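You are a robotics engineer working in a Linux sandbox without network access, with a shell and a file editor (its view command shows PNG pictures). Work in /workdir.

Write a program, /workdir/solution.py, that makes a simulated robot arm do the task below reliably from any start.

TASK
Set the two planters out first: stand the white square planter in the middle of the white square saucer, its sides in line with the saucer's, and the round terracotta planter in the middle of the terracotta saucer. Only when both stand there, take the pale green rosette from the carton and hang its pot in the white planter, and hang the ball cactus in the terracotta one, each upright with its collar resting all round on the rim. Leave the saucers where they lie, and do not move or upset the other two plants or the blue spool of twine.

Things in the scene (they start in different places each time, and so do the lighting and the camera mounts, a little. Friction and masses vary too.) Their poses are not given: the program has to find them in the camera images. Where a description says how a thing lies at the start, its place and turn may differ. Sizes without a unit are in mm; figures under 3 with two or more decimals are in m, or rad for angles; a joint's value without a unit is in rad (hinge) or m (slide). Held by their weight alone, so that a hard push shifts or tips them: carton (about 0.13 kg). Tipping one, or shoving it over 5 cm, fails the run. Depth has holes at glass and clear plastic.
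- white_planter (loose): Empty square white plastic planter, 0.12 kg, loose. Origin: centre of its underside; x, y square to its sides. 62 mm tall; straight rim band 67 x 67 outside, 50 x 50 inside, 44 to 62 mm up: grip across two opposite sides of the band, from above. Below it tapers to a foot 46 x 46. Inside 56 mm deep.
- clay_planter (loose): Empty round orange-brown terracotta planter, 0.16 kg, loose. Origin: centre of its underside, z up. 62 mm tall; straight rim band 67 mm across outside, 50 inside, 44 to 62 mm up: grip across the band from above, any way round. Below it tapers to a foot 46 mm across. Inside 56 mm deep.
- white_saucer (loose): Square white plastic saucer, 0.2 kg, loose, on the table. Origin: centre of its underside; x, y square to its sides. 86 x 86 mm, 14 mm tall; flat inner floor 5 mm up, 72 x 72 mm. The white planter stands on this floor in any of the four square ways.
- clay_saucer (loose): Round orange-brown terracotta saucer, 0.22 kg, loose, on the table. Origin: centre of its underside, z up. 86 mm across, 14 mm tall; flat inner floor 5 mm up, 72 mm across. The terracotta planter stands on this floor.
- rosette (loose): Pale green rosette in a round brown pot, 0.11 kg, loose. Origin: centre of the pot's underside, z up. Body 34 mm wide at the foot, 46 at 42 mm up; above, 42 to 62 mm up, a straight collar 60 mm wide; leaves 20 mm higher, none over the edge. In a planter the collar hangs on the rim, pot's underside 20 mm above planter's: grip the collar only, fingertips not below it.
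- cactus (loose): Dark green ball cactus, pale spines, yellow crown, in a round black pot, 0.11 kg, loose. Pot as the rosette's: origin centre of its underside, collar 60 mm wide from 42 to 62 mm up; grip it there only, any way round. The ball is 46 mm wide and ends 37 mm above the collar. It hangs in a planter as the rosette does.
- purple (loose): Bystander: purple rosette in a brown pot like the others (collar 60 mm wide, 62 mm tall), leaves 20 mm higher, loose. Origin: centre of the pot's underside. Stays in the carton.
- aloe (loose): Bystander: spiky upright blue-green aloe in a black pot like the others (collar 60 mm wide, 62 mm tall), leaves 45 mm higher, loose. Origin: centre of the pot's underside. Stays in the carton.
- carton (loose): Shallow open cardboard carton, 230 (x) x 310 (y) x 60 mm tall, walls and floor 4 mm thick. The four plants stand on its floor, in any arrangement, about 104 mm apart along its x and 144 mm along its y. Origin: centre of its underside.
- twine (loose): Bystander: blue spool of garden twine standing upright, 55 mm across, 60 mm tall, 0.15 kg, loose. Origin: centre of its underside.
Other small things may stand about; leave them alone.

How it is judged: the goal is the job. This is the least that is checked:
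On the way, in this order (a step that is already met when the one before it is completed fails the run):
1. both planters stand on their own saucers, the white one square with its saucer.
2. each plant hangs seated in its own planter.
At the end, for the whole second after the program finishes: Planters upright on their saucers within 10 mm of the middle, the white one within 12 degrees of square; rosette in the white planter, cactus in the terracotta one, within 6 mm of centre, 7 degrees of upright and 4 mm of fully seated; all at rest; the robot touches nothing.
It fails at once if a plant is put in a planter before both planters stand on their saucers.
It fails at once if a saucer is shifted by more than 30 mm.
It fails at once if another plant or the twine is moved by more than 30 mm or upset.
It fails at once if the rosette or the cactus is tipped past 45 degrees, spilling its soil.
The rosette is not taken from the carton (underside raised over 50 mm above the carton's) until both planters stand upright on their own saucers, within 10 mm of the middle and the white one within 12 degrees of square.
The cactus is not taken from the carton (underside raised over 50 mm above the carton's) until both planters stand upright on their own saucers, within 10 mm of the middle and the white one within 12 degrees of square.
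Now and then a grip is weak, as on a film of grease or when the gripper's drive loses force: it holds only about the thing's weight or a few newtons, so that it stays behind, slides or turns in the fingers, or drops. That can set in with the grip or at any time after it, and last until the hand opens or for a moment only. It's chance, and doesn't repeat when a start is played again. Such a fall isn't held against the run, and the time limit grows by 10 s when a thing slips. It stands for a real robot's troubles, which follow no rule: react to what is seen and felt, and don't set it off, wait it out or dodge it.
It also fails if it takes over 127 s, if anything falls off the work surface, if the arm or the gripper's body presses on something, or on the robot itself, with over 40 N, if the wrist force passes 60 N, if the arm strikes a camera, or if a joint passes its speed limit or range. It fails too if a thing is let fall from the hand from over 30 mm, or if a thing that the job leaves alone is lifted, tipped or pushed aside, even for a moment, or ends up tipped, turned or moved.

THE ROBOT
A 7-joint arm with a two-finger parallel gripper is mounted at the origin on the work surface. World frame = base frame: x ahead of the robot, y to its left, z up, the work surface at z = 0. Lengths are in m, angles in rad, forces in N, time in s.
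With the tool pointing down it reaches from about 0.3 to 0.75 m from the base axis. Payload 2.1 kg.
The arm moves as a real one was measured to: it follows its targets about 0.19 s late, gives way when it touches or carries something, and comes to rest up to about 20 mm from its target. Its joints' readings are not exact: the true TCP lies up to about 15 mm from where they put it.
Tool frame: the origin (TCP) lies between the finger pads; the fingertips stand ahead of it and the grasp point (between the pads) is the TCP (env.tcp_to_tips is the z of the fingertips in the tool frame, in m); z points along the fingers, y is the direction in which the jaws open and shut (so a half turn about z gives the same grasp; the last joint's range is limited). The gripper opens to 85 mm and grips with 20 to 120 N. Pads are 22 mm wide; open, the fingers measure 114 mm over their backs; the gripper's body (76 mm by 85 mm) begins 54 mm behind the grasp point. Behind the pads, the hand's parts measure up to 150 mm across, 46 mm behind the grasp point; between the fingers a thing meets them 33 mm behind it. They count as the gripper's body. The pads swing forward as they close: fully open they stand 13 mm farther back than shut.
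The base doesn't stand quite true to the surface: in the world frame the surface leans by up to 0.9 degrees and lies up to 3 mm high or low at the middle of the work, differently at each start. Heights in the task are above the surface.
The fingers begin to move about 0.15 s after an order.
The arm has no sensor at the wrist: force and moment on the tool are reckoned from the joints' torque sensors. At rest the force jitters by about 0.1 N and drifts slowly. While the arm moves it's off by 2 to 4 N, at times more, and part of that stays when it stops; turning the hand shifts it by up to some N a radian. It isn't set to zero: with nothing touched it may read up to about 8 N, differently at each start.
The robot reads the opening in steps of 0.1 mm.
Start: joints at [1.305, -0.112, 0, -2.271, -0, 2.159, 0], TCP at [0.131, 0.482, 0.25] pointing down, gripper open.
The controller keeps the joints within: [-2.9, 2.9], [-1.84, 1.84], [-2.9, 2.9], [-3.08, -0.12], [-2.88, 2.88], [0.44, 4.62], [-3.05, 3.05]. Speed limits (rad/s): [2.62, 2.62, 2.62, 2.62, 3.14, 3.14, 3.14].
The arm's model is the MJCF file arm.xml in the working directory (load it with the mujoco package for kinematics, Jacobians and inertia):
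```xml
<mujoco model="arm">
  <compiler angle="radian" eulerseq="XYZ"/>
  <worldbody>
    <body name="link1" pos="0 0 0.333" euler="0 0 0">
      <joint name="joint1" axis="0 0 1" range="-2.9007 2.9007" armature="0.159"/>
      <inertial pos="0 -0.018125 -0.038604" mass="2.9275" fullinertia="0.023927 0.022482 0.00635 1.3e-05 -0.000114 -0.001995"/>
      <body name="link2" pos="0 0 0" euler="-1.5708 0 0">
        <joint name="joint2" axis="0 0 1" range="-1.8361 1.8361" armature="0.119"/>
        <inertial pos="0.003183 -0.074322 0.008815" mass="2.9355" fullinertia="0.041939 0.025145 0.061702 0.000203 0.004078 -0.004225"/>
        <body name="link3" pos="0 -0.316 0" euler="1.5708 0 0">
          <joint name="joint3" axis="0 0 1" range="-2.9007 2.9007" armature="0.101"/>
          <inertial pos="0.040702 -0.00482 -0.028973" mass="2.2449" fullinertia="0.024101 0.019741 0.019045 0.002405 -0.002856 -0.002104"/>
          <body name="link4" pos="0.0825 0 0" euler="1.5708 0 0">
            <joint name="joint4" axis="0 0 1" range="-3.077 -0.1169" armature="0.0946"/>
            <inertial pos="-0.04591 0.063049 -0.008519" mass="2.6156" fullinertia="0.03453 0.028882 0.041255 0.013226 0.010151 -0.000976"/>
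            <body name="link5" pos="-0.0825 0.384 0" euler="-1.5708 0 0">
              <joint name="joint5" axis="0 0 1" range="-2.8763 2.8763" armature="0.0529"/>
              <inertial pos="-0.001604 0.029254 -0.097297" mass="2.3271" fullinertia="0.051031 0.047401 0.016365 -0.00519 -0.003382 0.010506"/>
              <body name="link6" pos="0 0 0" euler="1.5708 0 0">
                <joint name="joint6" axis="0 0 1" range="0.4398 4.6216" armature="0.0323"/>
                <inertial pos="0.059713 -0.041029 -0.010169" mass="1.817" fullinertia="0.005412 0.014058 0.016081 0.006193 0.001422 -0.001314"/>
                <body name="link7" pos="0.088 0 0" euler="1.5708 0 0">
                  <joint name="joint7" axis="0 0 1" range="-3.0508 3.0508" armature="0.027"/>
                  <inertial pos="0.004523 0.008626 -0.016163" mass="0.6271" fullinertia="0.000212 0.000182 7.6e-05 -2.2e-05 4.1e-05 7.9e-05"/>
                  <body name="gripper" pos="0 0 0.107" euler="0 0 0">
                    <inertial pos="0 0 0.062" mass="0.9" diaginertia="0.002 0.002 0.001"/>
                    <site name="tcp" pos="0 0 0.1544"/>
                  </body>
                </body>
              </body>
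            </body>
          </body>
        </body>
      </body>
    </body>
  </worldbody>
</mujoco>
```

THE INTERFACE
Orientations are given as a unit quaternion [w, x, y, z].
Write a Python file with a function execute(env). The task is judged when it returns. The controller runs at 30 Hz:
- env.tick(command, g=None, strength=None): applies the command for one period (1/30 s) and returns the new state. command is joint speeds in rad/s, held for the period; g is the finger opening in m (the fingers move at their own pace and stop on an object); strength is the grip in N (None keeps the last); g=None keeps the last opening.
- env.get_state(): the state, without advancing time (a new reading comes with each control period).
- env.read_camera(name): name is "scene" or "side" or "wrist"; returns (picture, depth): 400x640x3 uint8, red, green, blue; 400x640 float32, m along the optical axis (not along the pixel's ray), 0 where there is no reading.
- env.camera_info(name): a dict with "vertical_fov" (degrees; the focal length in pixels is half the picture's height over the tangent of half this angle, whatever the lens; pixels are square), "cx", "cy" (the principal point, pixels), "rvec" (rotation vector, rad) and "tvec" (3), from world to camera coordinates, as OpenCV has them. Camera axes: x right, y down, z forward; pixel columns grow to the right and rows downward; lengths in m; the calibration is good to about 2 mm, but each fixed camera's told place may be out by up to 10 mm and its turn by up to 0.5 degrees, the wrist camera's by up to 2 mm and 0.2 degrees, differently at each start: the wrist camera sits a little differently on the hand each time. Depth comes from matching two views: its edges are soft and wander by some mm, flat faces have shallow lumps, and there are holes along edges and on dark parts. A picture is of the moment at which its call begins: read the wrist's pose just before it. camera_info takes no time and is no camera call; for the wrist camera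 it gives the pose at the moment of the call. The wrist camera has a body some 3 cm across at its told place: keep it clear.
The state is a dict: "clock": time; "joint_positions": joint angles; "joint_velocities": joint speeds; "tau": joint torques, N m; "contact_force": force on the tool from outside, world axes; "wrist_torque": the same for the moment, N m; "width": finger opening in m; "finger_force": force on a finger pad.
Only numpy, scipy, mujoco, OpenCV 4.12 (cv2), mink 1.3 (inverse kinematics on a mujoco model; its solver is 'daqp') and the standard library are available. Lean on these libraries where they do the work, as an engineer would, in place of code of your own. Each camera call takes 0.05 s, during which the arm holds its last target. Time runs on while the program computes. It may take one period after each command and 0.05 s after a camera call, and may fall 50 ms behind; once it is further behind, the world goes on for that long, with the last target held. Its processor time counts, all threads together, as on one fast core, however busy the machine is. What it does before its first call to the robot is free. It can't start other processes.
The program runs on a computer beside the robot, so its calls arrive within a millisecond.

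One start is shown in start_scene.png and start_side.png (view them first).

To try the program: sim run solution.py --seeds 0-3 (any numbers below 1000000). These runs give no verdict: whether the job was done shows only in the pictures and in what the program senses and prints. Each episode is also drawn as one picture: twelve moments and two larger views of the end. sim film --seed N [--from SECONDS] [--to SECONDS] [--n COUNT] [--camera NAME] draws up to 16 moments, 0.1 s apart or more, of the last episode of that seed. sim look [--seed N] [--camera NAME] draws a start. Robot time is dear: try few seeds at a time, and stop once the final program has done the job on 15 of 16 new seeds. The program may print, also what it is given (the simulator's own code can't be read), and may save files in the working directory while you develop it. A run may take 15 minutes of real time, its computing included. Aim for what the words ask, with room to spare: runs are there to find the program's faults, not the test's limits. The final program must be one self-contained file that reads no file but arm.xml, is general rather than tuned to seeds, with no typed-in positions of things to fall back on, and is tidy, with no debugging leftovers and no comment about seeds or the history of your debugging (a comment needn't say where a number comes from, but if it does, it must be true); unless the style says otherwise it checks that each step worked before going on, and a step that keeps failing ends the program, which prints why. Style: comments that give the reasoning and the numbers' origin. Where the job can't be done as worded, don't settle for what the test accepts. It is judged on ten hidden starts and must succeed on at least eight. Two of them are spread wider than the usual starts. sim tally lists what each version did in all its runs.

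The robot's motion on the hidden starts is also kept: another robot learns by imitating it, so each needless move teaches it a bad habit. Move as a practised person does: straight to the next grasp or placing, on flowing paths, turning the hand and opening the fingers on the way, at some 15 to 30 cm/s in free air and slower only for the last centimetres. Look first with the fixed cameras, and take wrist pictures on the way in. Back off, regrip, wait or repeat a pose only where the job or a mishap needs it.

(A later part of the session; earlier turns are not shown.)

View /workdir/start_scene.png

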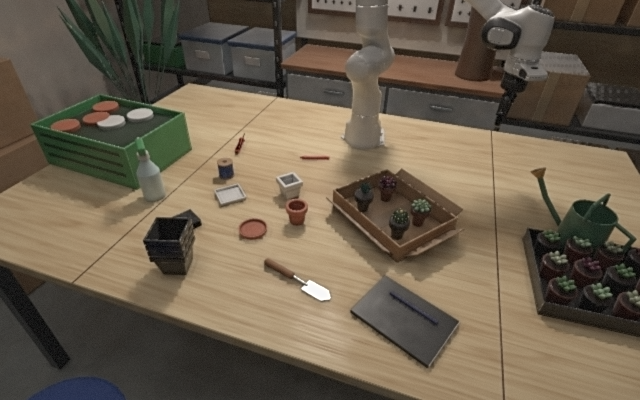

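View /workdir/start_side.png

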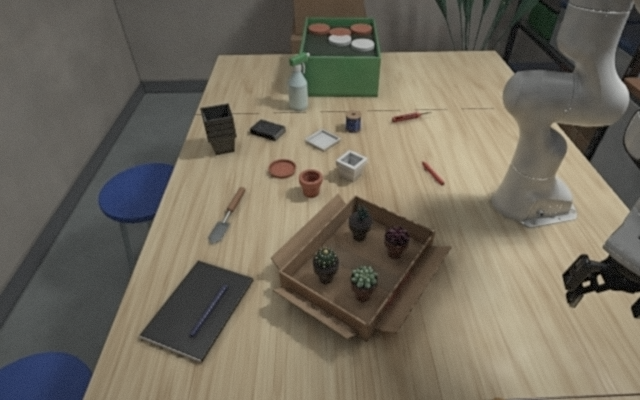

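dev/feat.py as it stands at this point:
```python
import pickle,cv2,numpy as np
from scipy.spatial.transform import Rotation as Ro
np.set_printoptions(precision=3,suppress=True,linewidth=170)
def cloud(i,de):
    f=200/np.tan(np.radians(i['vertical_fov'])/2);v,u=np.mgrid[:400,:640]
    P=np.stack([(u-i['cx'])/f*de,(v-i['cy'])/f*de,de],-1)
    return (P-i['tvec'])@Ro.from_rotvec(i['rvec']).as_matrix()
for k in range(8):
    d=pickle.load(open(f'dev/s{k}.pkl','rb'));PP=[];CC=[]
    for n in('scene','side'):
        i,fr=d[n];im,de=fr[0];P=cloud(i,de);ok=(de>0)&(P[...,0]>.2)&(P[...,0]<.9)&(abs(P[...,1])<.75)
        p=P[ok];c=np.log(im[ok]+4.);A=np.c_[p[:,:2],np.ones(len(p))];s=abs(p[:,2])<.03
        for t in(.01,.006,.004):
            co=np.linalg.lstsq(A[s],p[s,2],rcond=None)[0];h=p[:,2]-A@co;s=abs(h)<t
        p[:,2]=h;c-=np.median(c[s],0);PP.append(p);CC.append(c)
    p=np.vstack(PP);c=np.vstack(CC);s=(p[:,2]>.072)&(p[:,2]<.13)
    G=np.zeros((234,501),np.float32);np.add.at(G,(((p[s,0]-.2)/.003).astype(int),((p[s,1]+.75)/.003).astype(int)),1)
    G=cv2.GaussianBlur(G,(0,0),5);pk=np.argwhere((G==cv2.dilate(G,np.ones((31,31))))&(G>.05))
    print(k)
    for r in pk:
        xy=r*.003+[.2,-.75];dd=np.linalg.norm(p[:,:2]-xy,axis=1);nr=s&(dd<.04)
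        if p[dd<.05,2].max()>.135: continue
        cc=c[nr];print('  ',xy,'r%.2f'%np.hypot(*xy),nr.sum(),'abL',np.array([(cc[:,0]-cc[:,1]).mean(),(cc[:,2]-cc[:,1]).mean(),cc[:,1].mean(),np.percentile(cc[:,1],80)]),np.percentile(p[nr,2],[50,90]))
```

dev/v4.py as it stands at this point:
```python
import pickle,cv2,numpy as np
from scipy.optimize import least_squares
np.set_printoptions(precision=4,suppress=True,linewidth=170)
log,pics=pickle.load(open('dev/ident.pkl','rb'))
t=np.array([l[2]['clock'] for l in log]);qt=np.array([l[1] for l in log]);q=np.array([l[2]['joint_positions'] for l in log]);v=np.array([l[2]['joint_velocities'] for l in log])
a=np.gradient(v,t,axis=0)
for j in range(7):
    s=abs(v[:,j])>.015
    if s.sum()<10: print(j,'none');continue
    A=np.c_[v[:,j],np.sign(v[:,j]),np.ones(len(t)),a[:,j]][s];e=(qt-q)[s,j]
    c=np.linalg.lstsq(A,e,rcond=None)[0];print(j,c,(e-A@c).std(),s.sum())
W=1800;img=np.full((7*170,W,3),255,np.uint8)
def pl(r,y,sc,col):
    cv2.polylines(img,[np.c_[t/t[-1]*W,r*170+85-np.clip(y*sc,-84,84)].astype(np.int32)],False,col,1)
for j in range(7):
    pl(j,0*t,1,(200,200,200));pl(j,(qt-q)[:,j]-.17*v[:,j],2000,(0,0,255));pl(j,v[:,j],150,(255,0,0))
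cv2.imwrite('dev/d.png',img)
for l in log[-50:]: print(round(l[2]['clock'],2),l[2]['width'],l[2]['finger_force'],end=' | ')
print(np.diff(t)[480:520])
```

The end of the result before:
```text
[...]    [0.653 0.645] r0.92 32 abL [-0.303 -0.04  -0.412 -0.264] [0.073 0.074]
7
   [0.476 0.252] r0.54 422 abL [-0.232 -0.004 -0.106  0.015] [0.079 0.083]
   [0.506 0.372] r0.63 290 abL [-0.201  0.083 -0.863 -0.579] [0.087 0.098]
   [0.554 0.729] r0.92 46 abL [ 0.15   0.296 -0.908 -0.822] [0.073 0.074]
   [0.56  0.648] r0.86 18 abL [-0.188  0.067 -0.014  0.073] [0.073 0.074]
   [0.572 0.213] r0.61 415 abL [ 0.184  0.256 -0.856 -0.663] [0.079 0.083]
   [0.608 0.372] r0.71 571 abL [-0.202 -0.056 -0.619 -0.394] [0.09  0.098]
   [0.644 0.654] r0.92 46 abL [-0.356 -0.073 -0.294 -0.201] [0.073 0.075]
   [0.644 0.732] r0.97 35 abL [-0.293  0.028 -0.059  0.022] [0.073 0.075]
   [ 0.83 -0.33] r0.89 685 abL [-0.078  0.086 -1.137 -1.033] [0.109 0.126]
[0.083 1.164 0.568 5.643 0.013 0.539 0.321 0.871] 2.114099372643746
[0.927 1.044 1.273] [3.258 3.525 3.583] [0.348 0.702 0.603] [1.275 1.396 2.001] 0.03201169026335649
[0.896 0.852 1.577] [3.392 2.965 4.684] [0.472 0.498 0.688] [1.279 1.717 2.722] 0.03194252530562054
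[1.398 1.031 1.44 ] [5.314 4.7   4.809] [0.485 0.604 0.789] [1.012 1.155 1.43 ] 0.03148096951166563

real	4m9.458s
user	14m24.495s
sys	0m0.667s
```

```bash
cd /workdir; cat > solution.py <<'E'
"""Stand two planters on their saucers, then hang the rosette and the cactus in them.

The fixed cameras give a rough layout (good to some 2 cm).  The wrist camera
refines it on the way in: every thing has a flat top of known outline, which is
matched in the depth picture.  The carried thing and its destination are measured
by that one camera, so the errors of the joint readings and the mount cancel.

Motion is a sum of smooth, overlapping strokes (up, across, down, corrections),
so the hand flows from one grasp to the next while its goal is still being refined.

Units: m, rad, s, N.  A pose of the hand is (x, y, z, yaw), fingers pointing down.
"""
from collections import deque
from dataclasses import dataclass
from functools import lru_cache

import cv2
import mink
import mujoco
import numpy as np
from scipy.optimize import linear_sum_assignment
from scipy.spatial.transform import Rotation

cv2.setNumThreads(1)  # processor time counts for all threads together

TICK = 1 / 30
SHUTTER = 0.05  # time taken by a camera call
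UP = np.array([0.0, 0.0, 1.0, 0.0])

# Sizes from the task.
SAUCER_FLOOR = 0.005
CARTON_FLOOR = 0.004
COLLAR = 0.020  # a seated pot's top lies this far above the planter's rim
FULL_OPENING = 0.085

FREE_SPEED = 0.26
LIFT_SPEED = 0.20
FINAL_SPEED = 0.06
TURN_SPEED = 1.3
CLEARANCE = 0.020  # kept above whatever the hand or its load passes over
GRIP_FORCE = 50.0
GRIP_DEPTH = 0.0155  # fingertips below the top: most of the 18 mm band or 20 mm collar
ATTEMPTS = 4


class Mishap(Exception):
    """A step went wrong in a way that may be put right by trying again."""


class GiveUp(Exception):
    """The job cannot be carried on."""


@dataclass(eq=False)
class Thing:
    """A thing's shape and what is known of its place."""
    name: str
    square: bool
    outer: float        # half-width of its flat top
    inner: float        # half-width of the opening in that top; 0 for a pot
    height: float       # of that top above its underside
    crown: float = 0.0  # how far its leaves stand above that top
    stand: float = 0.0  # height of its underside above the table
    xy: np.ndarray = None
    z: float = 0.0      # height of its top in the arm's frame
    yaw: float = 0.0
    seen: float = None  # when the wrist camera last measured it

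    @property
    def radius(self):
        return self.outer * (np.sqrt(2) if self.square else 1)

    @property
    def outline(self):
        return self.square, self.outer, self.inner


def turn(yaw):
    c, s = np.cos(yaw), np.sin(yaw)
    return np.array([[c, -s], [s, c]])


def off_square(angle):
    """The angle's difference from the nearest multiple of a quarter turn."""
    return (angle + np.pi / 4) % (np.pi / 2) - np.pi / 4


def norm(v):
    return np.linalg.norm(v, axis=-1)


# ---------------------------------------------------------------- pictures

def fit_plane(points, plane, tolerances):
    """Refine z = a x + b y + c on ever closer points; returns (a, b, c) and those points' mask."""
    basis = np.c_[points[:, :2], np.ones(len(points))]
    for tolerance in tolerances:
        near = abs(points[:, 2] - basis @ plane) < tolerance
        if near.sum() < 150:
            return None, near
        plane = np.linalg.lstsq(basis[near], points[near, 2], rcond=None)[0]
    return plane, near


@lru_cache(maxsize=None)
def template(outline, degrees, cell):
    """A top's outline seen from above: positive on it, negative in a 6 mm band beside it.

    Each part sums to 1/2, so a perfect match scores 1 and a featureless area 0.
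    """
    square, outer, inner = outline
    band = 0.006
    n = int((outer + band) * (1.42 if square else 1) / cell) + 1
    grid = np.moveaxis(np.mgrid[-n:n + 1, -n:n + 1], 0, -1) * cell @ turn(np.radians(degrees))
    size = abs(grid).max(-1) if square else norm(grid)
    outside = np.maximum(size - outer, inner - size) if inner else size - outer
    on = np.clip(0.5 - outside / cell, 0, 1)
    beside = np.clip(0.5 + (band - outside) / cell, 0, 1) - on
    return (on / on.sum() / 2 - beside / beside.sum() / 2).astype(np.float32)


def correlate(evidence, outline, angles, cell):
    """Score of the outline at every cell, for each of the angles (degrees)."""
    return np.array([cv2.filter2D(evidence, -1, template(outline, a % 90, cell),
                                  borderType=cv2.BORDER_CONSTANT) for a in angles])


class Picture:
    """One colour and depth picture, with the pose it was taken from."""

    def __init__(self, env, name):
        info = env.camera_info(name)
        self.rgb, self.depth = env.read_camera(name)
        self.focal = self.depth.shape[0] / 2 / np.tan(np.radians(info["vertical_fov"]) / 2)
        self.centre = np.array([info["cx"], info["cy"]])
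        self.axes = Rotation.from_rotvec(info["rvec"]).as_matrix().T  # camera to world
        self.eye = -self.axes @ info["tvec"]

    def points(self, rows, cols):
        rays = np.c_[(np.c_[cols, rows] - self.centre) / self.focal, np.ones(len(rows))]
        return (rays * self.depth[rows, cols, None]) @ self.axes.T + self.eye


class WristPicture(Picture):
    """A wrist picture in a frame turned about the TCP so that the table is level.

    The joint readings misjudge the hand's tilt by about 2 degrees; the table shows the truth.
    """

    def __init__(self, env, mount, tilt, table_z):
        super().__init__(env, "wrist")
        hand = self.axes @ mount[0].T
        self.tcp = self.eye - hand @ mount[1]
        rows, cols = np.nonzero(self.depth[::8, ::8])
        points = self.points(rows * 8, cols * 8) - self.tcp
        guess = np.r_[tilt, table_z - self.tcp[2]]
        plane, _ = fit_plane(points, guess, (0.02, 0.008, 0.004, 0.002, 0.0015))
        if plane is None or norm(plane[:2]) > 0.09:  # too little table in view
            plane = guess
        self.tilt, self.table_z = plane[:2], self.tcp[2] + plane[2]
        level = levelling(self.tilt)
        self.axes = level @ self.axes
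        self.eye = self.tcp + level @ (self.eye - self.tcp)
        along = level @ hand[:, 0]
        self.yaw = np.arctan2(along[1], along[0])

    def slice(self, xy, z, reach, cell):
        """For a level grid at height z: how far above it each cell's line of sight ends."""
        n = int(reach / cell)
        offsets = np.moveaxis(np.mgrid[-n:n + 1, -n:n + 1], 0, -1) * cell
        cam = (np.r_[xy, z] - self.eye) @ self.axes + offsets @ self.axes[:2]
        ahead = np.maximum(cam[..., 2], 0.01)
        pixels = (cam[..., :2] / ahead[..., None] * self.focal + self.centre).astype(np.float32)
        depth = cv2.remap(self.depth, pixels, None, cv2.INTER_NEAREST)
        return np.where(depth > 0, (self.eye[2] - z) * (1 - depth / ahead), np.inf)

    def match(self, thing, xy, z, window, cell, angles, tolerance):
        """Best place of the thing's top within the window: (xy, z, degrees, quality) or None."""
        rise = self.slice(xy, z, window + thing.radius + 0.012, cell)
        # Sight lines that end on the plane speak for the top, those that pass it speak
        # against; those stopped earlier (by fingers, leaves, the load) say nothing.
        on = abs(rise) < tolerance
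        if on.sum() * cell ** 2 < 2e-4:
            return None
        evidence = on.astype(np.float32) - (rise < -tolerance)
        mid, n = len(rise) // 2, int(window / cell)
        scores = correlate(evidence, thing.outline, angles, cell)[:, mid - n:mid + n + 1, mid - n:mid + n + 1]
        k, i, j = np.unravel_index(scores.argmax(), scores.shape)
        shape = template(thing.outline, angles[k] % 90, cell)
        m = len(shape) // 2
        patch = np.s_[mid - n + i - m:mid - n + i + m + 1, mid - n + j - m:mid - n + j + m + 1]
        top = on[patch] & (shape > 0)
        visible = (abs(shape) * abs(evidence[patch])).sum()
        if top.sum() < 0.12 * (shape > 0).sum() or visible < 0.2:
            return None
        # A glimpse of one straight edge matches all along it: the peak must be compact.
        peak = np.argwhere(scores > scores.max() - 0.02 * visible)
        if peak[:, 1:].std(0).max() * cell > 0.002:
            return None
        return (xy + (peak[:, 1:].mean(0) - n) * cell, z + np.median(rise[patch][top]),
                np.asarray(angles)[peak[:, 0]].mean(), scores.max() / visible)

    def find(self, thing, xy, heights, window, yaw=None):
        """Measure the thing's top near xy, at one of the heights: (xy, z, yaw) or None."""
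        for z in heights:
            if not thing.square:
                angles = [0]
            elif yaw is None:
                angles = range(0, 90, 6)
            else:
                angles = [round(np.degrees(yaw)) + a for a in (-6, 0, 6)]
            rough = self.match(thing, xy, z, window, 0.002, angles, 0.005)
            if rough is None or rough[3] < 0.45:
                continue
            angles = [round(rough[2]) + a for a in range(-4, 5, 2)] if thing.square else [0]
            fine = self.match(thing, rough[0], rough[1], 0.006, 0.001, angles, 0.0025)
            if fine is not None and fine[3] > 0.72:
                return fine[0], fine[1], np.radians(fine[2])
        return None


def levelling(tilt):
    """The rotation that makes a plane of slope (dz/dx, dz/dy) level."""
    return Rotation.from_rotvec([-tilt[1], tilt[0], 0]).as_matrix()


class Survey:
    """What the two fixed cameras see, as points with heights above the table.

    Colours are logarithms relative to the table's own, which takes out the lighting:
    (red/green, blue/green, brightness).
    """
    CELL = 0.003
    CORNER = np.array([0.0, -0.85])
    SHAPE = (284, 567)
    # Mean colour and height of the leaves (90th percentile, standing in the carton),
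    # and their scatter, measured in sample pictures.
    LEAVES = {"rosette": (-0.22, 0.00, -0.13, 0.082), "cactus": (-0.16, -0.03, -0.66, 0.097),
              "aloe": (-0.22, 0.10, -0.90, 0.097), "purple": (0.21, 0.27, -0.90, 0.083)}
    SCATTER = np.array([0.06, 0.035, 0.18, 0.005])

    def __init__(self, env, tcp):
        self.views, planes = [], []
        for picture in [Picture(env, name) for name in ("scene", "side")]:
            rows, cols = np.nonzero(picture.depth)
            points = picture.points(rows, cols)
            reach = norm(points[:, :2])
            keep = (points[:, 0] > 0) & (reach > 0.2) & (reach < 0.85) & (points[:, 2] < 0.35)
            keep &= (norm(points[:, :2] - tcp[:2]) > 0.16) | (points[:, 2] < tcp[2] - 0.04)  # not the hand
            points, rows, cols = points[keep], rows[keep], cols[keep]
            plane, table = fit_plane(points[::5], np.zeros(3), (0.03, 0.01, 0.006, 0.004))
            if plane is None:
                raise GiveUp("a fixed camera does not see the table")
            points[:, 2] -= points[:, :2] @ plane[:2] + plane[2]
            colour = np.log(picture.rgb[rows, cols] + 4.0)
            colour -= np.median(colour[::5][table], axis=0)
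            self.views.append((points, colour @ np.array([[1, 0, 0], [-1, -1, 1], [0, 1, 0]])))
            planes.append(plane)
        self.slope = np.mean(planes, axis=0)[:2]

    def cells(self, points):
        return tuple(np.clip(((points[:, :2] - self.CORNER) / self.CELL).astype(int),
                             0, np.array(self.SHAPE) - 1).T)

    def place(self, cell):
        return self.CORNER + (np.array(cell) + 0.5) * self.CELL

    def crockery(self, thing):
        """Find a planter or saucer by colour, height and outline: xy, yaw and each camera's offset."""
        planter = thing.height > 0.03
        # Seen from afar, a planter shows its band; a saucer is a patch of colour.
        low, high = (0.04, 0.078) if planter else (-0.004, 0.022)
        outline = thing.square, thing.outer + 0.002, thing.inner - 0.004 if planter else 0.0
        angles = range(0, 90, 6) if thing.square else [0]
        scores = []
        for points, colour in self.views:
            red, blue, bright = colour.T
            if thing.square:  # white: bluer and less red than wood, and not dark
                weight = np.minimum(blue / 0.1, -red / 0.06) * (red > -0.3) * (bright > -0.7)
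            else:             # terracotta: redder than wood
                weight = (red - 0.08) / 0.12
            chosen = (points[:, 2] > low) & (points[:, 2] < high) & (weight > 0)
            evidence = np.zeros(self.SHAPE, np.float32)
            np.maximum.at(evidence, self.cells(points[chosen]), np.minimum(weight[chosen], 1))
            evidence = cv2.morphologyEx(evidence, cv2.MORPH_CLOSE, np.ones((4, 4)), anchor=(2, 2))
            scores.append(2 * correlate(evidence, outline, angles, self.CELL))
        # The cameras may disagree by 2 cm or so: each gets that much play around the joint best.
        play = 5
        spread = [cv2.dilate(s.max(0), np.ones((2 * play + 1,) * 2)) for s in scores]
        i, j = np.clip(np.unravel_index(cv2.blur(sum(spread), (3, 3)).argmax(), self.SHAPE), play + 2, None)
        near = [s[:, i - play - 2:i + play + 3, j - play - 2:j + play + 3] for s in scores]
        best = np.array([s.max() for s in near])
        if best.max() < 0.4:
            return None
        places = np.array([self.place(np.array(np.unravel_index(s.argmax(), s.shape)[1:]) + (i, j) - play - 2)
                           for s in near])
        clear = best > 0.6 * best.max()
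        yaw = np.radians(angles[sum(s.max((1, 2)) for s in near).argmax()])
        xy = places[clear].mean(0)
        return xy, yaw, places - xy if clear.all() else None

    def align(self, offsets):
        """Bring the two cameras' points together."""
        for (points, _), offset in zip(self.views, offsets):
            points[:, :2] -= offset

    def plants(self, names):
        """Find clumps of leaves and share them out among the named plants: {name: xy}."""
        points, colour = map(np.vstack, zip(*self.views))
        tall = points[points[:, 2] > 0.135, :2]
        leafy = (points[:, 2] > 0.072) & (points[:, 2] < 0.135)
        points, colour = points[leafy], colour[leafy]
        density = np.zeros(self.SHAPE, np.float32)
        np.add.at(density, self.cells(points), 1)
        density = cv2.GaussianBlur(density, (0, 0), 5)
        places, costs = [], []
        for cell in np.argwhere((density == cv2.dilate(density, np.ones((25, 25)))) & (density > 0.15)):
            xy = self.place(cell)
            if (norm(tall - xy) < 0.05).sum() > 20:  # the flank of something taller
                continue
            clump = norm(points[:, :2] - xy) < 0.04
            looks = np.r_[colour[clump].mean(0), np.percentile(points[clump, 2], 90)]
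            places.append(xy)
            costs.append([norm((looks - self.LEAVES[name]) / self.SCATTER) for name in names])
        if not places:
            return {}
        costs = np.minimum(costs, 7)
        return {names[k]: places[i] for i, k in zip(*linear_sum_assignment(costs)) if costs[i, k] < 7}

    def obstacles(self, known):
        """(x, y, height) of everything standing up from the table, apart from the known things."""
        points = np.vstack([p for p, _ in self.views])
        points = points[points[:, 2] > 0.009]
        for thing in known:
            points = points[norm(points[:, :2] - thing.xy) > thing.radius + 0.012]
        # Thin out to 1 cm cubes; a cube with under three points is a stray reading at an edge.
        _, first, count = np.unique((points // 0.01) @ [1e6, 1e3, 1], return_index=True, return_counts=True)
        points = points[first[count >= 3]]
        points = points[np.argsort(-points[:, 2])]
        return points[np.unique((points[:, :2] // 0.01) @ [1e3, 1], return_index=True)[1]]


# ---------------------------------------------------------------- motion

@dataclass
class Stroke:
    """A displacement at steady speed between two cosine ramps."""
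    start: float
    duration: float
    ramp_in: float
    ramp_out: float
    delta: np.ndarray

    @classmethod
    def at_speed(cls, start, delta, speed, ramp):
        duration = max(norm(delta[:3]) / speed + ramp, abs(delta[3]) / TURN_SPEED + ramp, 2 * ramp)
        return cls(start, duration, ramp, ramp, delta)

    @property
    def end(self):
        return self.start + self.duration

    def progress(self, time):
        def ramped(t, ramp):
            t = np.maximum(t, 0)
            early = np.minimum(t, ramp)
            return t - early / 2 - ramp / (2 * np.pi) * np.sin(np.pi * early / ramp)
        t = np.minimum(time - self.start, self.duration)
        covered = ramped(t, self.ramp_in) - ramped(t - self.duration + self.ramp_out, self.ramp_out)
        return covered / (self.duration - (self.ramp_in + self.ramp_out) / 2)


class Arm:
    """Makes the TCP follow a sum of strokes.

    The arm acts as springs and dampers (at the joints and at the flange) with dry
    friction; the figures were fitted to a logged motion.  The target is put ahead of
    the plan by the stretch those springs need, and feedback takes up the rest.
    """
    JOINT_SPRING = np.diag([26.0, 31, 36, 18, 35, 35, 17])
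    JOINT_DAMPER = np.diag([3.3, 7.8, 5.4, 5.0, 3.0, 4.1, 2.1])
    FLANGE_SPRING = np.diag([450.0] * 3 + [8.0] * 3)
    FLANGE_DAMPER = np.diag([44.0] * 3 + [1.4] * 3)
    FRICTION = np.array([0.71, 0.99, 0.61, 0.79, 0.60, 0.74, 0.34])
    DELAY = 0.083      # the lag that is left
    MAX_COMMAND = 2.2  # rad/s, under the lowest joint limit

    def __init__(self, env):
        self.env = env
        self.model = mujoco.MjModel.from_xml_path("arm.xml")
        self.ik = mink.Configuration(self.model)
        self.sensed = mink.Configuration(self.model)
        self.tcp_task = mink.FrameTask("tcp", "site", position_cost=1.0, orientation_cost=1.0)
        # The spare freedom is spent on keeping the elbow upright (joint 3 at zero).
        self.elbow_task = mink.PostureTask(self.model, cost=[0, 0, 0.05, 0, 0, 0, 0])
        self.elbow_task.set_target(np.zeros(7))
        self.limits = [mink.ConfigurationLimit(self.model, min_distance_from_limits=0.08)]

        self.sense(env.get_state())
        q = self.state["joint_positions"]
        self.ik.update(q)
        self.target = q.copy()
        self.speed, self.integral, self.friction = np.zeros((3, 7))
        self.history = deque([(self.now, q.copy())], maxlen=12)
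        self.origin = np.r_[self.tcp, np.arctan2(self.axes[1, 0], self.axes[0, 0])]
        self.strokes = []
        # The table's slope as the joint readings have it, and two stages that smooth it.
        self.tilt = -self.axes[:2, 2] / self.axes[2, 2]
        self.smooth_tilt = np.array([self.tilt, self.tilt])
        self.opening = FULL_OPENING

    def sense(self, state):
        self.state = state
        self.sensed.update(state["joint_positions"])
        frame = self.sensed.get_transform_frame_to_world("tcp", "site")
        self.tcp, self.axes = frame.translation(), frame.rotation().as_matrix()

    @property
    def now(self):
        return self.env.get_state()["clock"]

    @property
    def goal(self):
        """Where the planned strokes end."""
        return self.origin + sum(s.delta for s in self.strokes)

    @property
    def moving(self):
        return bool(self.strokes)

    def planned(self, time):
        return self.origin + sum(s.progress(time) * s.delta for s in self.strokes)

    def add(self, delta, speed, ramp):
        stroke = Stroke.at_speed(max(self.now, self.history[-1][0]), delta, speed, ramp)
        self.strokes.append(stroke)
        return stroke

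    def brake(self, duration=0.3):
        """Drop the plan and come smoothly to rest."""
        time = self.history[-1][0]
        pose = self.planned(time)
        velocity = (self.planned(time + 1e-3) - pose) / 1e-3
        self.origin = pose
        self.strokes = [Stroke(time, duration, 1e-6, duration, velocity * duration / 2)]

    def step(self, ahead=0.0):
        """One control period; `ahead` leads the target by that much more time."""
        now = self.now
        last_time, last_q = self.history[-1]
        time = max(now + TICK + ahead, last_time + 0.01)
        pose = self.planned(time)
        self.origin = self.origin + sum(s.delta for s in self.strokes if s.end <= time)
        self.strokes = [s for s in self.strokes if s.end > time]

        self.smooth_tilt += 0.15 * (np.array([self.tilt, self.smooth_tilt[0]]) - self.smooth_tilt)
        axes = levelling(self.smooth_tilt[1]).T @ Rotation.from_euler("xz", [np.pi, pose[3]]).as_matrix()
        self.tcp_task.set_target(mink.SE3.from_rotation_and_translation(mink.SO3.from_matrix(axes), pose[:3]))
        for _ in range(2):
            self.ik.integrate_inplace(mink.solve_ik(self.ik, [self.tcp_task, self.elbow_task], TICK, "daqp",
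                                                    damping=1e-4, limits=self.limits), TICK)
        q = self.ik.q.copy()
        speed = (q - last_q) / (time - last_time)
        acceleration = (speed - self.speed) / (time - last_time)
        self.speed = speed
        self.history.append((time, q))

        times, past = zip(*self.history)
        due = np.array([np.interp(now - self.DELAY, times, joint) for joint in np.transpose(past)])
        error = due - self.env.get_state()["joint_positions"]
        # Gains tuned on the fitted model.  Only part of the friction is cancelled, or the joints hunt.
        self.integral = np.clip(self.integral + 0.7 * error * TICK, -0.02, 0.02)
        self.friction += 0.32 * (0.55 * self.FRICTION * np.tanh((speed + 5.6 * error) / 0.013) - self.friction)
        jacobian = self.ik.get_frame_jacobian("gripper", "body")
        spring = self.JOINT_SPRING + jacobian.T @ self.FLANGE_SPRING @ jacobian
        damper = self.JOINT_DAMPER + jacobian.T @ self.FLANGE_DAMPER @ jacobian
        torque = damper @ speed + 0.87 * self.ik.get_inertia_matrix() @ acceleration + self.friction
        target = q + np.linalg.solve(spring, torque) + 1.15 * error + self.integral

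        command = np.clip((target - self.target) / TICK, -self.MAX_COMMAND, self.MAX_COMMAND)
        self.target += command * TICK
        self.sense(self.env.tick(command, self.opening, GRIP_FORCE))

    def finish(self):
        while self.moving:
            self.step()


# ---------------------------------------------------------------- the job

def fingertips(opening):
    """How far the fingertips stand ahead of the TCP, less than when shut.

    The pads ride on links that swing through an arc: 13 mm back at full opening, from
    the task; the arc between is that of this type of gripper's 57.5 mm links.
    """
    return 0.0575 - np.sqrt(0.0575 ** 2 - (opening / 2 - 0.0055) ** 2)


class Job:
    # The hand as boxes in the tool frame: x range, half-width in y, height of the underside
    # above the TCP.  Open fingers, knuckles, body, wrist camera.
    HAND = ((-0.012, 0.012, 0.058, -0.016), (-0.022, 0.022, 0.075, 0.02),
            (-0.045, 0.045, 0.06, 0.05), (-0.09, -0.05, 0.035, 0.10))

    def __init__(self, env):
        self.env = env
        self.white_planter = Thing("white planter", True, 0.0335, 0.025, 0.062)
        self.clay_planter = Thing("terracotta planter", False, 0.0335, 0.025, 0.062)
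        self.white_saucer = Thing("white saucer", True, 0.043, 0.036, 0.014)
        self.clay_saucer = Thing("terracotta saucer", False, 0.043, 0.036, 0.014)
        self.crockery = [self.white_planter, self.clay_planter, self.white_saucer, self.clay_saucer]
        self.plants = {name: Thing(name, False, 0.030, 0.0, 0.062, crown, CARTON_FLOOR) for name, crown
                       in (("rosette", 0.020), ("cactus", 0.037), ("purple", 0.020), ("aloe", 0.045))}
        for thing in self.crockery:  # templates are made before the clock starts
            for degrees in range(90 if thing.square else 1):
                template(thing.outline, degrees, 0.001)
                template(thing.outline, degrees, 0.002)

        self.arm = arm = Arm(env)
        info = env.camera_info("wrist")
        axes = Rotation.from_rotvec(info["rvec"]).as_matrix().T
        self.mount = arm.axes.T @ axes, arm.axes.T @ (-axes @ info["tvec"] - arm.tcp)
        self.things = []
        self.load = None   # the thing in the hand
        self.hold = None   # its top's place relative to the hand: x, y, z, yaw
        self.slope = np.zeros(2)
        self.table_at = np.r_[arm.tcp[:2], 0.0]  # last measured point of the table
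        self.shift = np.zeros(2)  # from the fixed cameras' frame to the arm's
        self.last_picture = -np.inf

    # ---- knowing where things are

    def table_z(self, xy):
        return self.table_at[2] + (xy - self.table_at[:2]) @ self.slope

    def survey(self):
        survey = Survey(self.env, self.arm.tcp)
        offsets = []
        for thing in self.crockery:
            found = survey.crockery(thing)
            if found is None:
                raise GiveUp(f"cannot find the {thing.name}")
            thing.xy, thing.yaw, offset = found
            if offset is not None:
                offsets.append(offset)
        if offsets:
            survey.align(np.median(offsets, axis=0))
        for name, xy in survey.plants(list(self.plants)).items():
            self.plants[name].xy = xy
        for name in ("rosette", "cactus"):
            if self.plants[name].xy is None:
                raise GiveUp(f"cannot find the {name}")
        self.things = [t for t in self.crockery + list(self.plants.values()) if t.xy is not None]
        self.clutter = survey.obstacles(self.things)
        self.slope = survey.slope
        self.photograph()

    def photograph(self):
        """Take a wrist picture, and from it the table's height and the hand's true tilt."""
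        picture = WristPicture(self.env, self.mount, self.arm.tilt, self.table_z(self.arm.tcp[:2]))
        self.last_picture = self.arm.now
        self.arm.tilt = picture.tilt
        self.table_at = np.r_[picture.tcp[:2], picture.table_z]
        for thing in self.things:
            if thing.seen is None:
                thing.z = self.table_z(thing.xy) + thing.stand + thing.height
        return picture

    def measure(self, picture, thing, window=None, heights=None):
        """Update a standing thing from a wrist picture; says whether it was seen."""
        first = thing.seen is None
        if heights is None:
            heights = [picture.table_z + thing.stand + thing.height]
        found = picture.find(thing, thing.xy, heights, window or (0.036 if first else 0.016),
                             None if first or window else thing.yaw)
        if found is None:
            return False
        if first and window is None:  # the fixed cameras are out by much the same for everything else
            correction = found[0] - thing.xy
            self.shift += correction
            for other in self.things:
                if other.seen is None:
                    other.xy = other.xy + correction
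        thing.xy, thing.z, thing.yaw = found
        thing.seen = self.last_picture
        return True

    def measure_load(self, picture):
        """Update how the load sits in the fingers; it may have slid down."""
        z = picture.tcp[2] + self.hold[2]
        found = picture.find(self.load, picture.tcp[:2] + turn(picture.yaw) @ self.hold[:2],
                             [z, z - 0.008, z - 0.016], 0.012, picture.yaw + self.hold[3])
        if found is not None:
            self.hold = np.r_[turn(-picture.yaw) @ (found[0] - picture.tcp[:2]),
                              found[1] - picture.tcp[2], off_square(found[2] - picture.yaw)]

    def obstacles(self, without=()):
        """(x, y, height above the table) of all that stands about."""
        ring = np.array([turn(a)[:, 0] for a in np.arange(16) * np.pi / 8])
        points = [self.clutter + np.r_[self.shift, 0]]
        for thing in self.things:
            if thing is not self.load and thing not in without:
                rim = ring / abs(ring).max(1, keepdims=True) @ turn(thing.yaw).T if thing.square else ring
                top = thing.stand + thing.height
                points.append(np.c_[thing.xy + thing.outer * rim, np.full(16, top)])
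                points.append(np.c_[thing.xy + 0.8 * thing.outer * rim, np.full(16, top + thing.crown)])
        return np.vstack(points)

    # ---- planning

    def crowding(self, xy, height, yaws, without):
        """For each yaw, a cost for the hand at that place coming within 3 cm of anything."""
        points = self.obstacles(without)
        points = points[norm(points[:, :2] - xy) < 0.14]
        costs = []
        for yaw in yaws:
            x, y = ((points[:, :2] - xy) @ turn(yaw)).T
            gap = 0.03
            for x0, x1, half, underside in self.HAND:
                apart = np.c_[np.maximum(x0 - x, x - x1), abs(y) - half, 2 * (height + underside - points[:, 2])]
                gap = (norm(np.maximum(apart, 0)) + np.minimum(apart.max(1), 0)).min(initial=gap)
            costs.append(((0.03 - gap) / 0.01) ** 2)
        return np.array(costs)

    def choose_yaws(self, thing, base):
        """Yaws for picking and placing: clear of the neighbours, with as little turning as may be."""
        def options(place, height, without):
            bearing = np.arctan2(place.xy[1], place.xy[0])  # the yaw at which the last joint is at zero
            if thing.square:
                yaws = bearing + off_square(place.yaw - bearing) + np.arange(-2, 3) * np.pi / 2
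            else:
                yaws = self.arm.goal[3] + np.radians(np.arange(-300, 301, 10))
            yaws = yaws[abs(yaws - bearing) < 2.4]  # well inside that joint's range
            return yaws, self.crowding(place.xy, height, yaws, without) + 0.15 * (yaws - bearing) ** 2

        picks, pick_cost = options(thing, thing.stand + thing.height, [thing])
        places, place_cost = options(base, base.stand + base.height + self.seat(base), [thing, base])
        cost = ((pick_cost + 0.5 * abs(picks - self.arm.goal[3]))[:, None] + place_cost
                + 0.6 * abs(picks[:, None] - places))
        i, j = np.unravel_index(cost.argmin(), cost.shape)
        return picks[i], places[j]

    @staticmethod
    def seat(base):
        """How far the top of a thing set on the base lies above the base's own top."""
        return SAUCER_FLOOR + 0.062 - base.height if base.height < 0.03 else COLLAR

    def plan_hop(self, goal, blend):
        """Plan overlapping strokes up, across and down to the goal, clear of all on the way.

        Returns the time at which the last of them starts to slow, `blend` before its end.
        """
        arm = self.arm
        now, start = max(arm.now, arm.history[-1][0]), arm.goal
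        across = Stroke.at_speed(now, (goal - start) * [1, 1, 0, 1], FREE_SPEED, 0.55)
        length = max(norm(across.delta[:2]), 0.06 * abs(across.delta[3]), 1e-6)

        # Lowest safe height of the TCP along the way, for (radius, depth below the TCP) of each part.
        parts = [(0.072, 0.016), (0.09, -0.02), (0.11, -0.10)]
        if self.load:
            parts.append((self.load.radius + 0.016, self.load.height - self.hold[2]))
        shares = np.linspace(0, 1, 40)
        path = start[:2] + shares[:, None] * across.delta[:2]
        points = self.obstacles()
        distance = norm(path[:, None] - points[:, :2])
        safe = self.table_z(path) + CLEARANCE + np.max(
            [((distance < radius) * points[:, 2]).max(1) + depth for radius, depth in parts], axis=0)
        if length < 0.012:  # straight up or down, where the hand is known to fit
            safe[:] = 0
        elif not self.load:  # high enough for the wrist camera to see what is coming
            safe[len(safe) // 2] = max(safe[len(safe) // 2], self.table_z(goal[:2]) + 0.125)
        peak = max(safe.max() + 0.004, start[2], goal[2])

        def clears(height):
            times = np.linspace(across.start, across.end, 80)
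            share = across.progress(times)
            under_way = np.minimum(share, 1 - share) * length > 0.005
            return (height(times) >= np.interp(share, shares, safe))[under_way].all()

        # Set off sideways as soon as is safe, and likewise start down as soon as is safe.
        up = Stroke.at_speed(now, (peak - start[2]) * UP, LIFT_SPEED, 0.35)
        while not clears(lambda t: start[2] + up.progress(t) * up.delta[2]):
            across.start += 0.04
        down = Stroke.at_speed(now, (goal[2] - peak) * UP, LIFT_SPEED, blend)
        shortest = down.duration
        while True:
            down.duration = max(shortest, across.end + blend - 0.1 - down.start)
            if clears(lambda t: start[2] + up.progress(t) * up.delta[2] + down.progress(t) * down.delta[2]):
                break
            down.start += 0.04
        arm.strokes += [up, across, down]
        return down.end - blend

    # ---- moving

    def step(self, ahead=0.0):
        self.arm.step(ahead)
        if self.load and self.arm.state["width"] < 2 * self.load.outer - 0.005:
            raise Mishap(f"the {self.load.name} slipped from the fingers")

    def go_to(self, target, aim, final_drop, stop_force):
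        """Hop over to the pose aim(), keeping the target in sight, and take the last of the way slowly.

        Returns how far short of that pose a contact stopped the hand.
        """
        arm, blend = self.arm, 0.35
        began = arm.now
        arrival = self.plan_hop(aim() + final_drop * UP, blend)

        def advance(remaining_drop, look=True):
            near = norm(arm.tcp[:2] - target.xy) < 0.15
            if not look or arm.now - self.last_picture < (0.2 if near else 0.6):
                return self.step()
            self.step(SHUTTER / 2)  # the target stands still during a picture, so lead it a little
            picture = self.photograph()
            if near:
                self.measure(picture, target)
            if self.load:
                self.measure_load(picture)
            correction = aim() + remaining_drop * UP - arm.goal
            if norm(correction * [1, 1, 1, 0.05]) > 0.0008:
                arm.add(correction, 0.08, 0.25)

        def lined_up():
            sighted = target.seen is not None and target.seen > max(began, arm.now - 1.5)
            return sighted and norm((arm.planned(arm.now + 0.25) - arm.goal)[:2]) < 0.003

        while arm.now < arrival or not lined_up():
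            if arm.now > arrival + 2.0:
                raise Mishap(f"the {target.name} is not where it was expected")
            advance(final_drop)

        # The force reading wanders by some N, so only a rise over the recent readings counts.
        descent = arm.add(-final_drop * UP, FINAL_SPEED, blend)
        recent = deque([arm.state["contact_force"][2]], maxlen=20)
        while arm.moving:
            advance(0.0, look=arm.now < descent.end - 0.55)
            recent.append(arm.state["contact_force"][2])
            if recent[-1] - min(recent) > stop_force:
                short = arm.tcp[2] - arm.goal[2]
                arm.brake(0.1)
                arm.add((arm.tcp[2] - arm.goal[2]) * UP, FINAL_SPEED, 0.1)
                arm.finish()
                return short
        return 0.0

    def pick(self, thing, yaw):
        arm, width = self.arm, 2 * thing.outer
        above_top = self.env.tcp_to_tips - fingertips(width) - GRIP_DEPTH

        def aim():
            return np.r_[thing.xy, thing.z + above_top, yaw + thing.square * off_square(thing.yaw - yaw)]

        arm.opening = min(width + 0.02, FULL_OPENING)
        if self.go_to(thing, aim, 0.024 + max(thing.crown, 0.016), 10.0) > 0.006:
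            raise Mishap(f"the hand met something on its way down to the {thing.name}")
        arm.opening = 0.0
        deadline = arm.now + 1.0
        while arm.state["finger_force"] < 0.6 * GRIP_FORCE and arm.now < deadline:
            arm.step()
        if abs(arm.state["width"] - width) > 0.004:
            raise Mishap(f"the fingers did not close on the {thing.name}")
        self.load = thing
        self.hold = np.r_[turn(-arm.goal[3]) @ (thing.xy - arm.tcp[:2]) * [1, 0], thing.z - arm.tcp[2], 0]

    def place(self, base, yaw):
        arm, thing = self.arm, self.load
        press = 0.0015  # aim a little low, so that the thing is standing when it is let go

        def aim():
            final = yaw + thing.square * off_square(base.yaw - self.hold[3] - yaw)
            return np.r_[base.xy - turn(final) @ self.hold[:2],
                         base.z + self.seat(base) - self.hold[2] - press, final]

        # The slow part starts with the underside 15 mm above the base's rim.
        if self.go_to(base, aim, thing.height - self.seat(base) + 0.015, 7.0) > 0.008:
            raise Mishap(f"the {thing.name} caught on the {base.name}")
        self.release()
        thing.xy, thing.stand = base.xy, base.stand + base.height + self.seat(base) - thing.height

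    def release(self):
        arm = self.arm
        arm.opening = min(2 * self.load.outer + 0.02, FULL_OPENING)
        self.load = None
        deadline = arm.now + 1.0
        while arm.state["width"] < arm.opening - 0.008 and arm.now < deadline:
            arm.step()

    def check_placed(self, thing, base):
        """Hold the result to about two thirds of the task's tolerances."""
        if not self.measure(self.photograph(), thing, 0.016, [base.z + self.seat(base)]):
            raise Mishap(f"the {thing.name} is not upright on the {base.name}")
        off, high = norm(thing.xy - base.xy), thing.z - base.z - self.seat(base)
        askew = thing.square * abs(off_square(thing.yaw - base.yaw))
        if off > (0.005 if thing.crown else 0.0065) or high > 0.003 or askew > np.radians(8):
            raise Mishap(f"the {thing.name} sits badly: {off * 1e3:.0f} mm off centre, "
                         f"{high * 1e3:.0f} mm high, {np.degrees(askew):.0f} degrees askew")

    def recover(self, thing):
        arm = self.arm
        arm.brake()
        arm.opening = FULL_OPENING
        self.load = None
        arm.finish()
        raise GiveUp("no recovery")

    def transfer(self, thing, base):
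        for _ in range(ATTEMPTS):
            try:
                pick_yaw, place_yaw = self.choose_yaws(thing, base)
                self.pick(thing, pick_yaw)
                self.place(base, place_yaw)
                self.check_placed(thing, base)
                return
            except Mishap as mishap:
                print(f"{self.arm.now:.1f} s: {mishap}")
                self.recover(thing)
        raise GiveUp(f"the {thing.name} could not be set on the {base.name} in {ATTEMPTS} attempts")

    def run(self):
        self.survey()
        # Either planter may go first: take the order with the shorter empty runs.
        planters = [(self.white_planter, self.white_saucer), (self.clay_planter, self.clay_saucer)]
        rosette, cactus = self.plants["rosette"], self.plants["cactus"]

        def empty_runs(order):
            (first, first_base), (second, second_base) = order
            return (norm(self.arm.tcp[:2] - first.xy) + norm(first_base.xy - second.xy)
                    + norm(second_base.xy - rosette.xy))

        for planter, saucer in min(planters, planters[::-1], key=empty_runs):
            self.transfer(planter, saucer)
        self.transfer(rosette, self.white_planter)
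        self.transfer(cactus, self.clay_planter)
        self.arm.add((cactus.crown + 0.04) * UP, LIFT_SPEED, 0.35)
        self.arm.finish()


def execute(env):
    try:
        Job(env).run()
        print("Done: both plants hang in their planters.")
    except GiveUp as reason:
        print(f"Stopped: {reason}.")
E
cat > dev/off.py <<'E'
import sys,pickle,time,glob;sys.path.insert(0,'.')
import numpy as np, solution as S
np.set_printoptions(precision=4,suppress=True,linewidth=170)
class Env:
    tcp_to_tips=.019
    def __init__(s,d):s.d=d
    def get_state(s):return s.d['s']
    def camera_info(s,n):return s.d[n][0]
    def read_camera(s,n):return s.d[n][1][0]
for k in range(8):
    j=S.Job(Env(pickle.load(open(f'dev/s{k}.pkl','rb'))));t=time.time();j.survey();print(k,'%.2f s'%(time.time()-t),len(j.clutter),j.table_at,j.arm.tilt)
    print('   ',[(t.name[:12],*(t.xy*1e3).round().astype(int).tolist(),round(np.degrees(t.yaw))) for t in j.things])
    if k==0:j0=j
    t=time.time();print('   ',[np.array(j.choose_yaws(a,b)).round(2).tolist() for a,b in((j.white_planter,j.white_saucer),(j.clay_planter,j.clay_saucer),(j.plants['rosette'],j.white_saucer),(j.plants['cactus'],j.clay_saucer))],time.time()-t)
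log,pics=pickle.load(open('dev/ident.pkl','rb'));j=j0
for s,i,fr in pics:
    j.env.d={'s':s,'wrist':(i,[fr])};j.arm.sense(s);t=time.time();p=j.photograph();t1=time.time()-t
    for th in j.things:
        if np.linalg.norm(th.xy-p.tcp[:2])<.17:
            t=time.time();f=p.find(th,th.xy,[p.table_z+th.stand+th.height],.036)
            print('%.1f'%s['clock'],th.name,None if f is None else (((f[0]-th.xy)*1e3).round(1),round((f[1]-p.table_z)*1e3,1),round(np.degrees(f[2]),1)),'%.0f %.0f ms'%(t1*1e3,(time.time()-t)*1e3))
E
OMP_NUM_THREADS=1 python dev/off.py
```

```text
0 3.42 s 1271 [0.1307 0.48   0.0144] [0.0232 0.0286]
    [('white plante', 354, -259, 30), ('terracotta p', 698, -110, 0), ('white saucer', 590, -208, 30), ('terracotta s', 348, -409, 0), ('rosette', 464, 241, 0), ('cactus', 394, 384, 0), ('purple', 494, 366, 0), ('aloe', 358, 255, 0)]
    [[0.52, 0.52], [0.26, 0.26], [-0.27, -0.27], [0.43, 0.43]] 0.035895347595214844
1 3.29 s 1280 [0.1307 0.48   0.0117] [0.0092 0.0204]
    [('white plante', 536, -306, 24), ('terracotta p', 594, -205, 0), ('white saucer', 690, -160, 48), ('terracotta s', 574, -85, 0), ('rosette', 430, 124, 0), ('cactus', 442, 223, 0), ('purple', 530, 150, 0), ('aloe', 506, 279, 0)]
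    [[0.42, 0.84], [0.61, 0.61], [0.78, 0.78], [0.96, 0.96]] 0.04087042808532715
2 3.55 s 1267 [0.1307 0.48   0.0092] [0.022  0.0312]
    [('white plante', 560, -290, 6), ('terracotta p', 636, -50, 0), ('white saucer', 501, -186, 48), ('terracotta s', 586, 66, 0), ('rosette', 488, 406, 0), ('cactus', 544, 340, 0), ('purple', 574, 249, 0), ('aloe', 473, 261, 0)]
    [[0.1, -0.73], [0.78, 0.78], [-0.09, -0.27], [1.48, 1.48]] 0.042064666748046875
3 3.40 s 1273 [0.1307 0.48   0.0019] [0.0373 0.0251]
    [('white plante', 483, -458, 72), ('terracotta p', 524, -136, 0), ('white saucer', 564, 62, 78), ('terracotta s', 357, -304, 0), ('rosette', 538, 364, 0), ('cactus', 503, 472, 0), ('purple', 488, 279, 0), ('aloe', 424, 396, 0)]
    [[1.26, 1.36], [0.96, 0.96], [1.3, 1.3], [1.13, 1.13]] 0.04120683670043945
4 3.45 s 1282 [0.1307 0.48   0.0097] [0.0128 0.0187]
    [('white plante', 586, -70, 30), ('terracotta p', 428, -205, 0), ('white saucer', 536, -344, 18), ('terracotta s', 496, -488, 0), ('rosette', 386, 418, 0), ('cactus', 448, 349, 0), ('purple', 386, 273, 0), ('aloe', 488, 430, 0)]
    [[0.52, 0.31], [0.78, 0.78], [-0.09, -0.09], [1.48, 1.31]] 0.03919553756713867
5 3.44 s 1294 [0.1307 0.48   0.0117] [0.0202 0.0332]
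    [('white plante', 548, -395, 12), ('terracotta p', 648, -247, 0), ('white saucer', 522, 2, 66), ('terracotta s', 479, -302, 0), ('rosette', 544, 325, 0), ('cactus', 410, 238, 0), ('purple', 479, 390, 0), ('aloe', 503, 211, 0)]
    [[0.21, -0.42], [1.13, 1.13], [2.0, 2.0], [0.26, -0.27]] 0.041089534759521484
6 3.54 s 1324 [0.1307 0.48   0.0164] [0.0114 0.0237]
    [('white plante', 536, -103, 72), ('terracotta p', 405, -296, 0), ('white saucer', 646, -239, 60), ('terracotta s', 694, -34, 0), ('rosette', 436, 331, 0), ('cactus', 512, 232, 0), ('purple', 524, 346, 0), ('aloe', 418, 217, 0)]
    [[1.26, 1.05], [0.43, 0.43], [0.78, 0.78], [0.43, 0.43]] 0.0366055965423584
7 3.19 s 1358 [0.1307 0.48   0.0118] [0.0277 0.0348]
    [('white plante', 429, -427, 48), ('terracotta p', 566, -188, 0), ('white saucer', 498, -306, 18), ('terracotta s', 662, -11, 0), ('rosette', 479, 253, 0), ('cactus', 608, 372, 0), ('purple', 572, 214, 0), ('aloe', 503, 372, 0)]
    [[0.84, 0.31], [0.61, 0.61], [0.26, 0.26], [0.61, 0.61]] 0.04197382926940918
2.8 rosette (array([ 6.7, -5.7]), np.float64(62.3), np.float64(0.0)) 2 15 ms
2.8 cactus (array([ 7.3, -6.7]), np.float64(63.8), np.float64(0.0)) 2 15 ms
2.8 purple (array([ 9.5, -5.5]), np.float64(62.7), np.float64(0.0)) 2 15 ms
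2.8 aloe (array([11.2,  0.2]), np.float64(63.4), np.float64(0.0)) 2 15 ms
4.7 rosette (array([ 7. , -3.5]), np.float64(61.9), np.float64(0.0)) 2 14 ms
4.7 cactus (array([ 7.5, -5.5]), np.float64(63.7), np.float64(0.0)) 2 14 ms
4.7 purple (array([ 8.7, -4.3]), np.float64(62.3), np.float64(0.0)) 2 14 ms
4.7 aloe (array([12.5,  1.5]), np.float64(63.3), np.float64(0.0)) 2 15 ms
7.1 rosette None 2 6 ms
7.1 cactus (array([10.2, -6.2]), np.float64(62.6), np.float64(0.0)) 2 14 ms
7.1 purple None 2 6 ms
7.1 aloe (array([15.2,  1.4]), np.float64(62.5), np.float64(0.0)) 2 14 ms
17.5 white saucer (array([10.3, -9. ]), np.float64(13.1), np.float64(29.3)) 3 188 ms
17.8 white saucer (array([ 10.5, -10. ]), np.float64(13.3), np.float64(30.0)) 2 186 ms
18.1 white saucer None 2 183 ms
18.5 white saucer None 2 192 ms
19.5 white saucer None 2 185 ms
21.9 terracotta planter (array([  9., -12.]), np.float64(61.9), np.float64(0.0)) 2 16 ms
21.9 white saucer None 2 183 ms
24.2 terracotta planter (array([  9. , -11.5]), np.float64(61.8), np.float64(0.0)) 2 15 ms
24.2 white saucer None 2 182 ms
27.6 white planter (array([ 4.2, -9.3]), np.float64(61.9), np.float64(33.5)) 2 151 ms
27.6 terracotta saucer None 2 18 ms
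30.0 white planter (array([ 5., -9.]), np.float64(61.9), np.float64(34.0)) 2 152 ms
30.0 terracotta saucer None 2 18 ms
31.9 white planter (array([ 4. , -9.5]), np.float64(61.9), np.float64(34.0)) 2 157 ms
31.9 terracotta saucer None 2 18 ms
33.3 white planter (array([ 4., -9.]), np.float64(61.9), np.float64(34.0)) 2 150 ms
33.3 terracotta saucer None 2 18 ms
34.7 white planter (array([ 4.5, -9. ]), np.float64(61.9), np.float64(34.0)) 2 151 ms
34.7 terracotta saucer (array([ 4.5, -7.5]), np.float64(13.1), np.float64(0.0)) 2 18 ms
```

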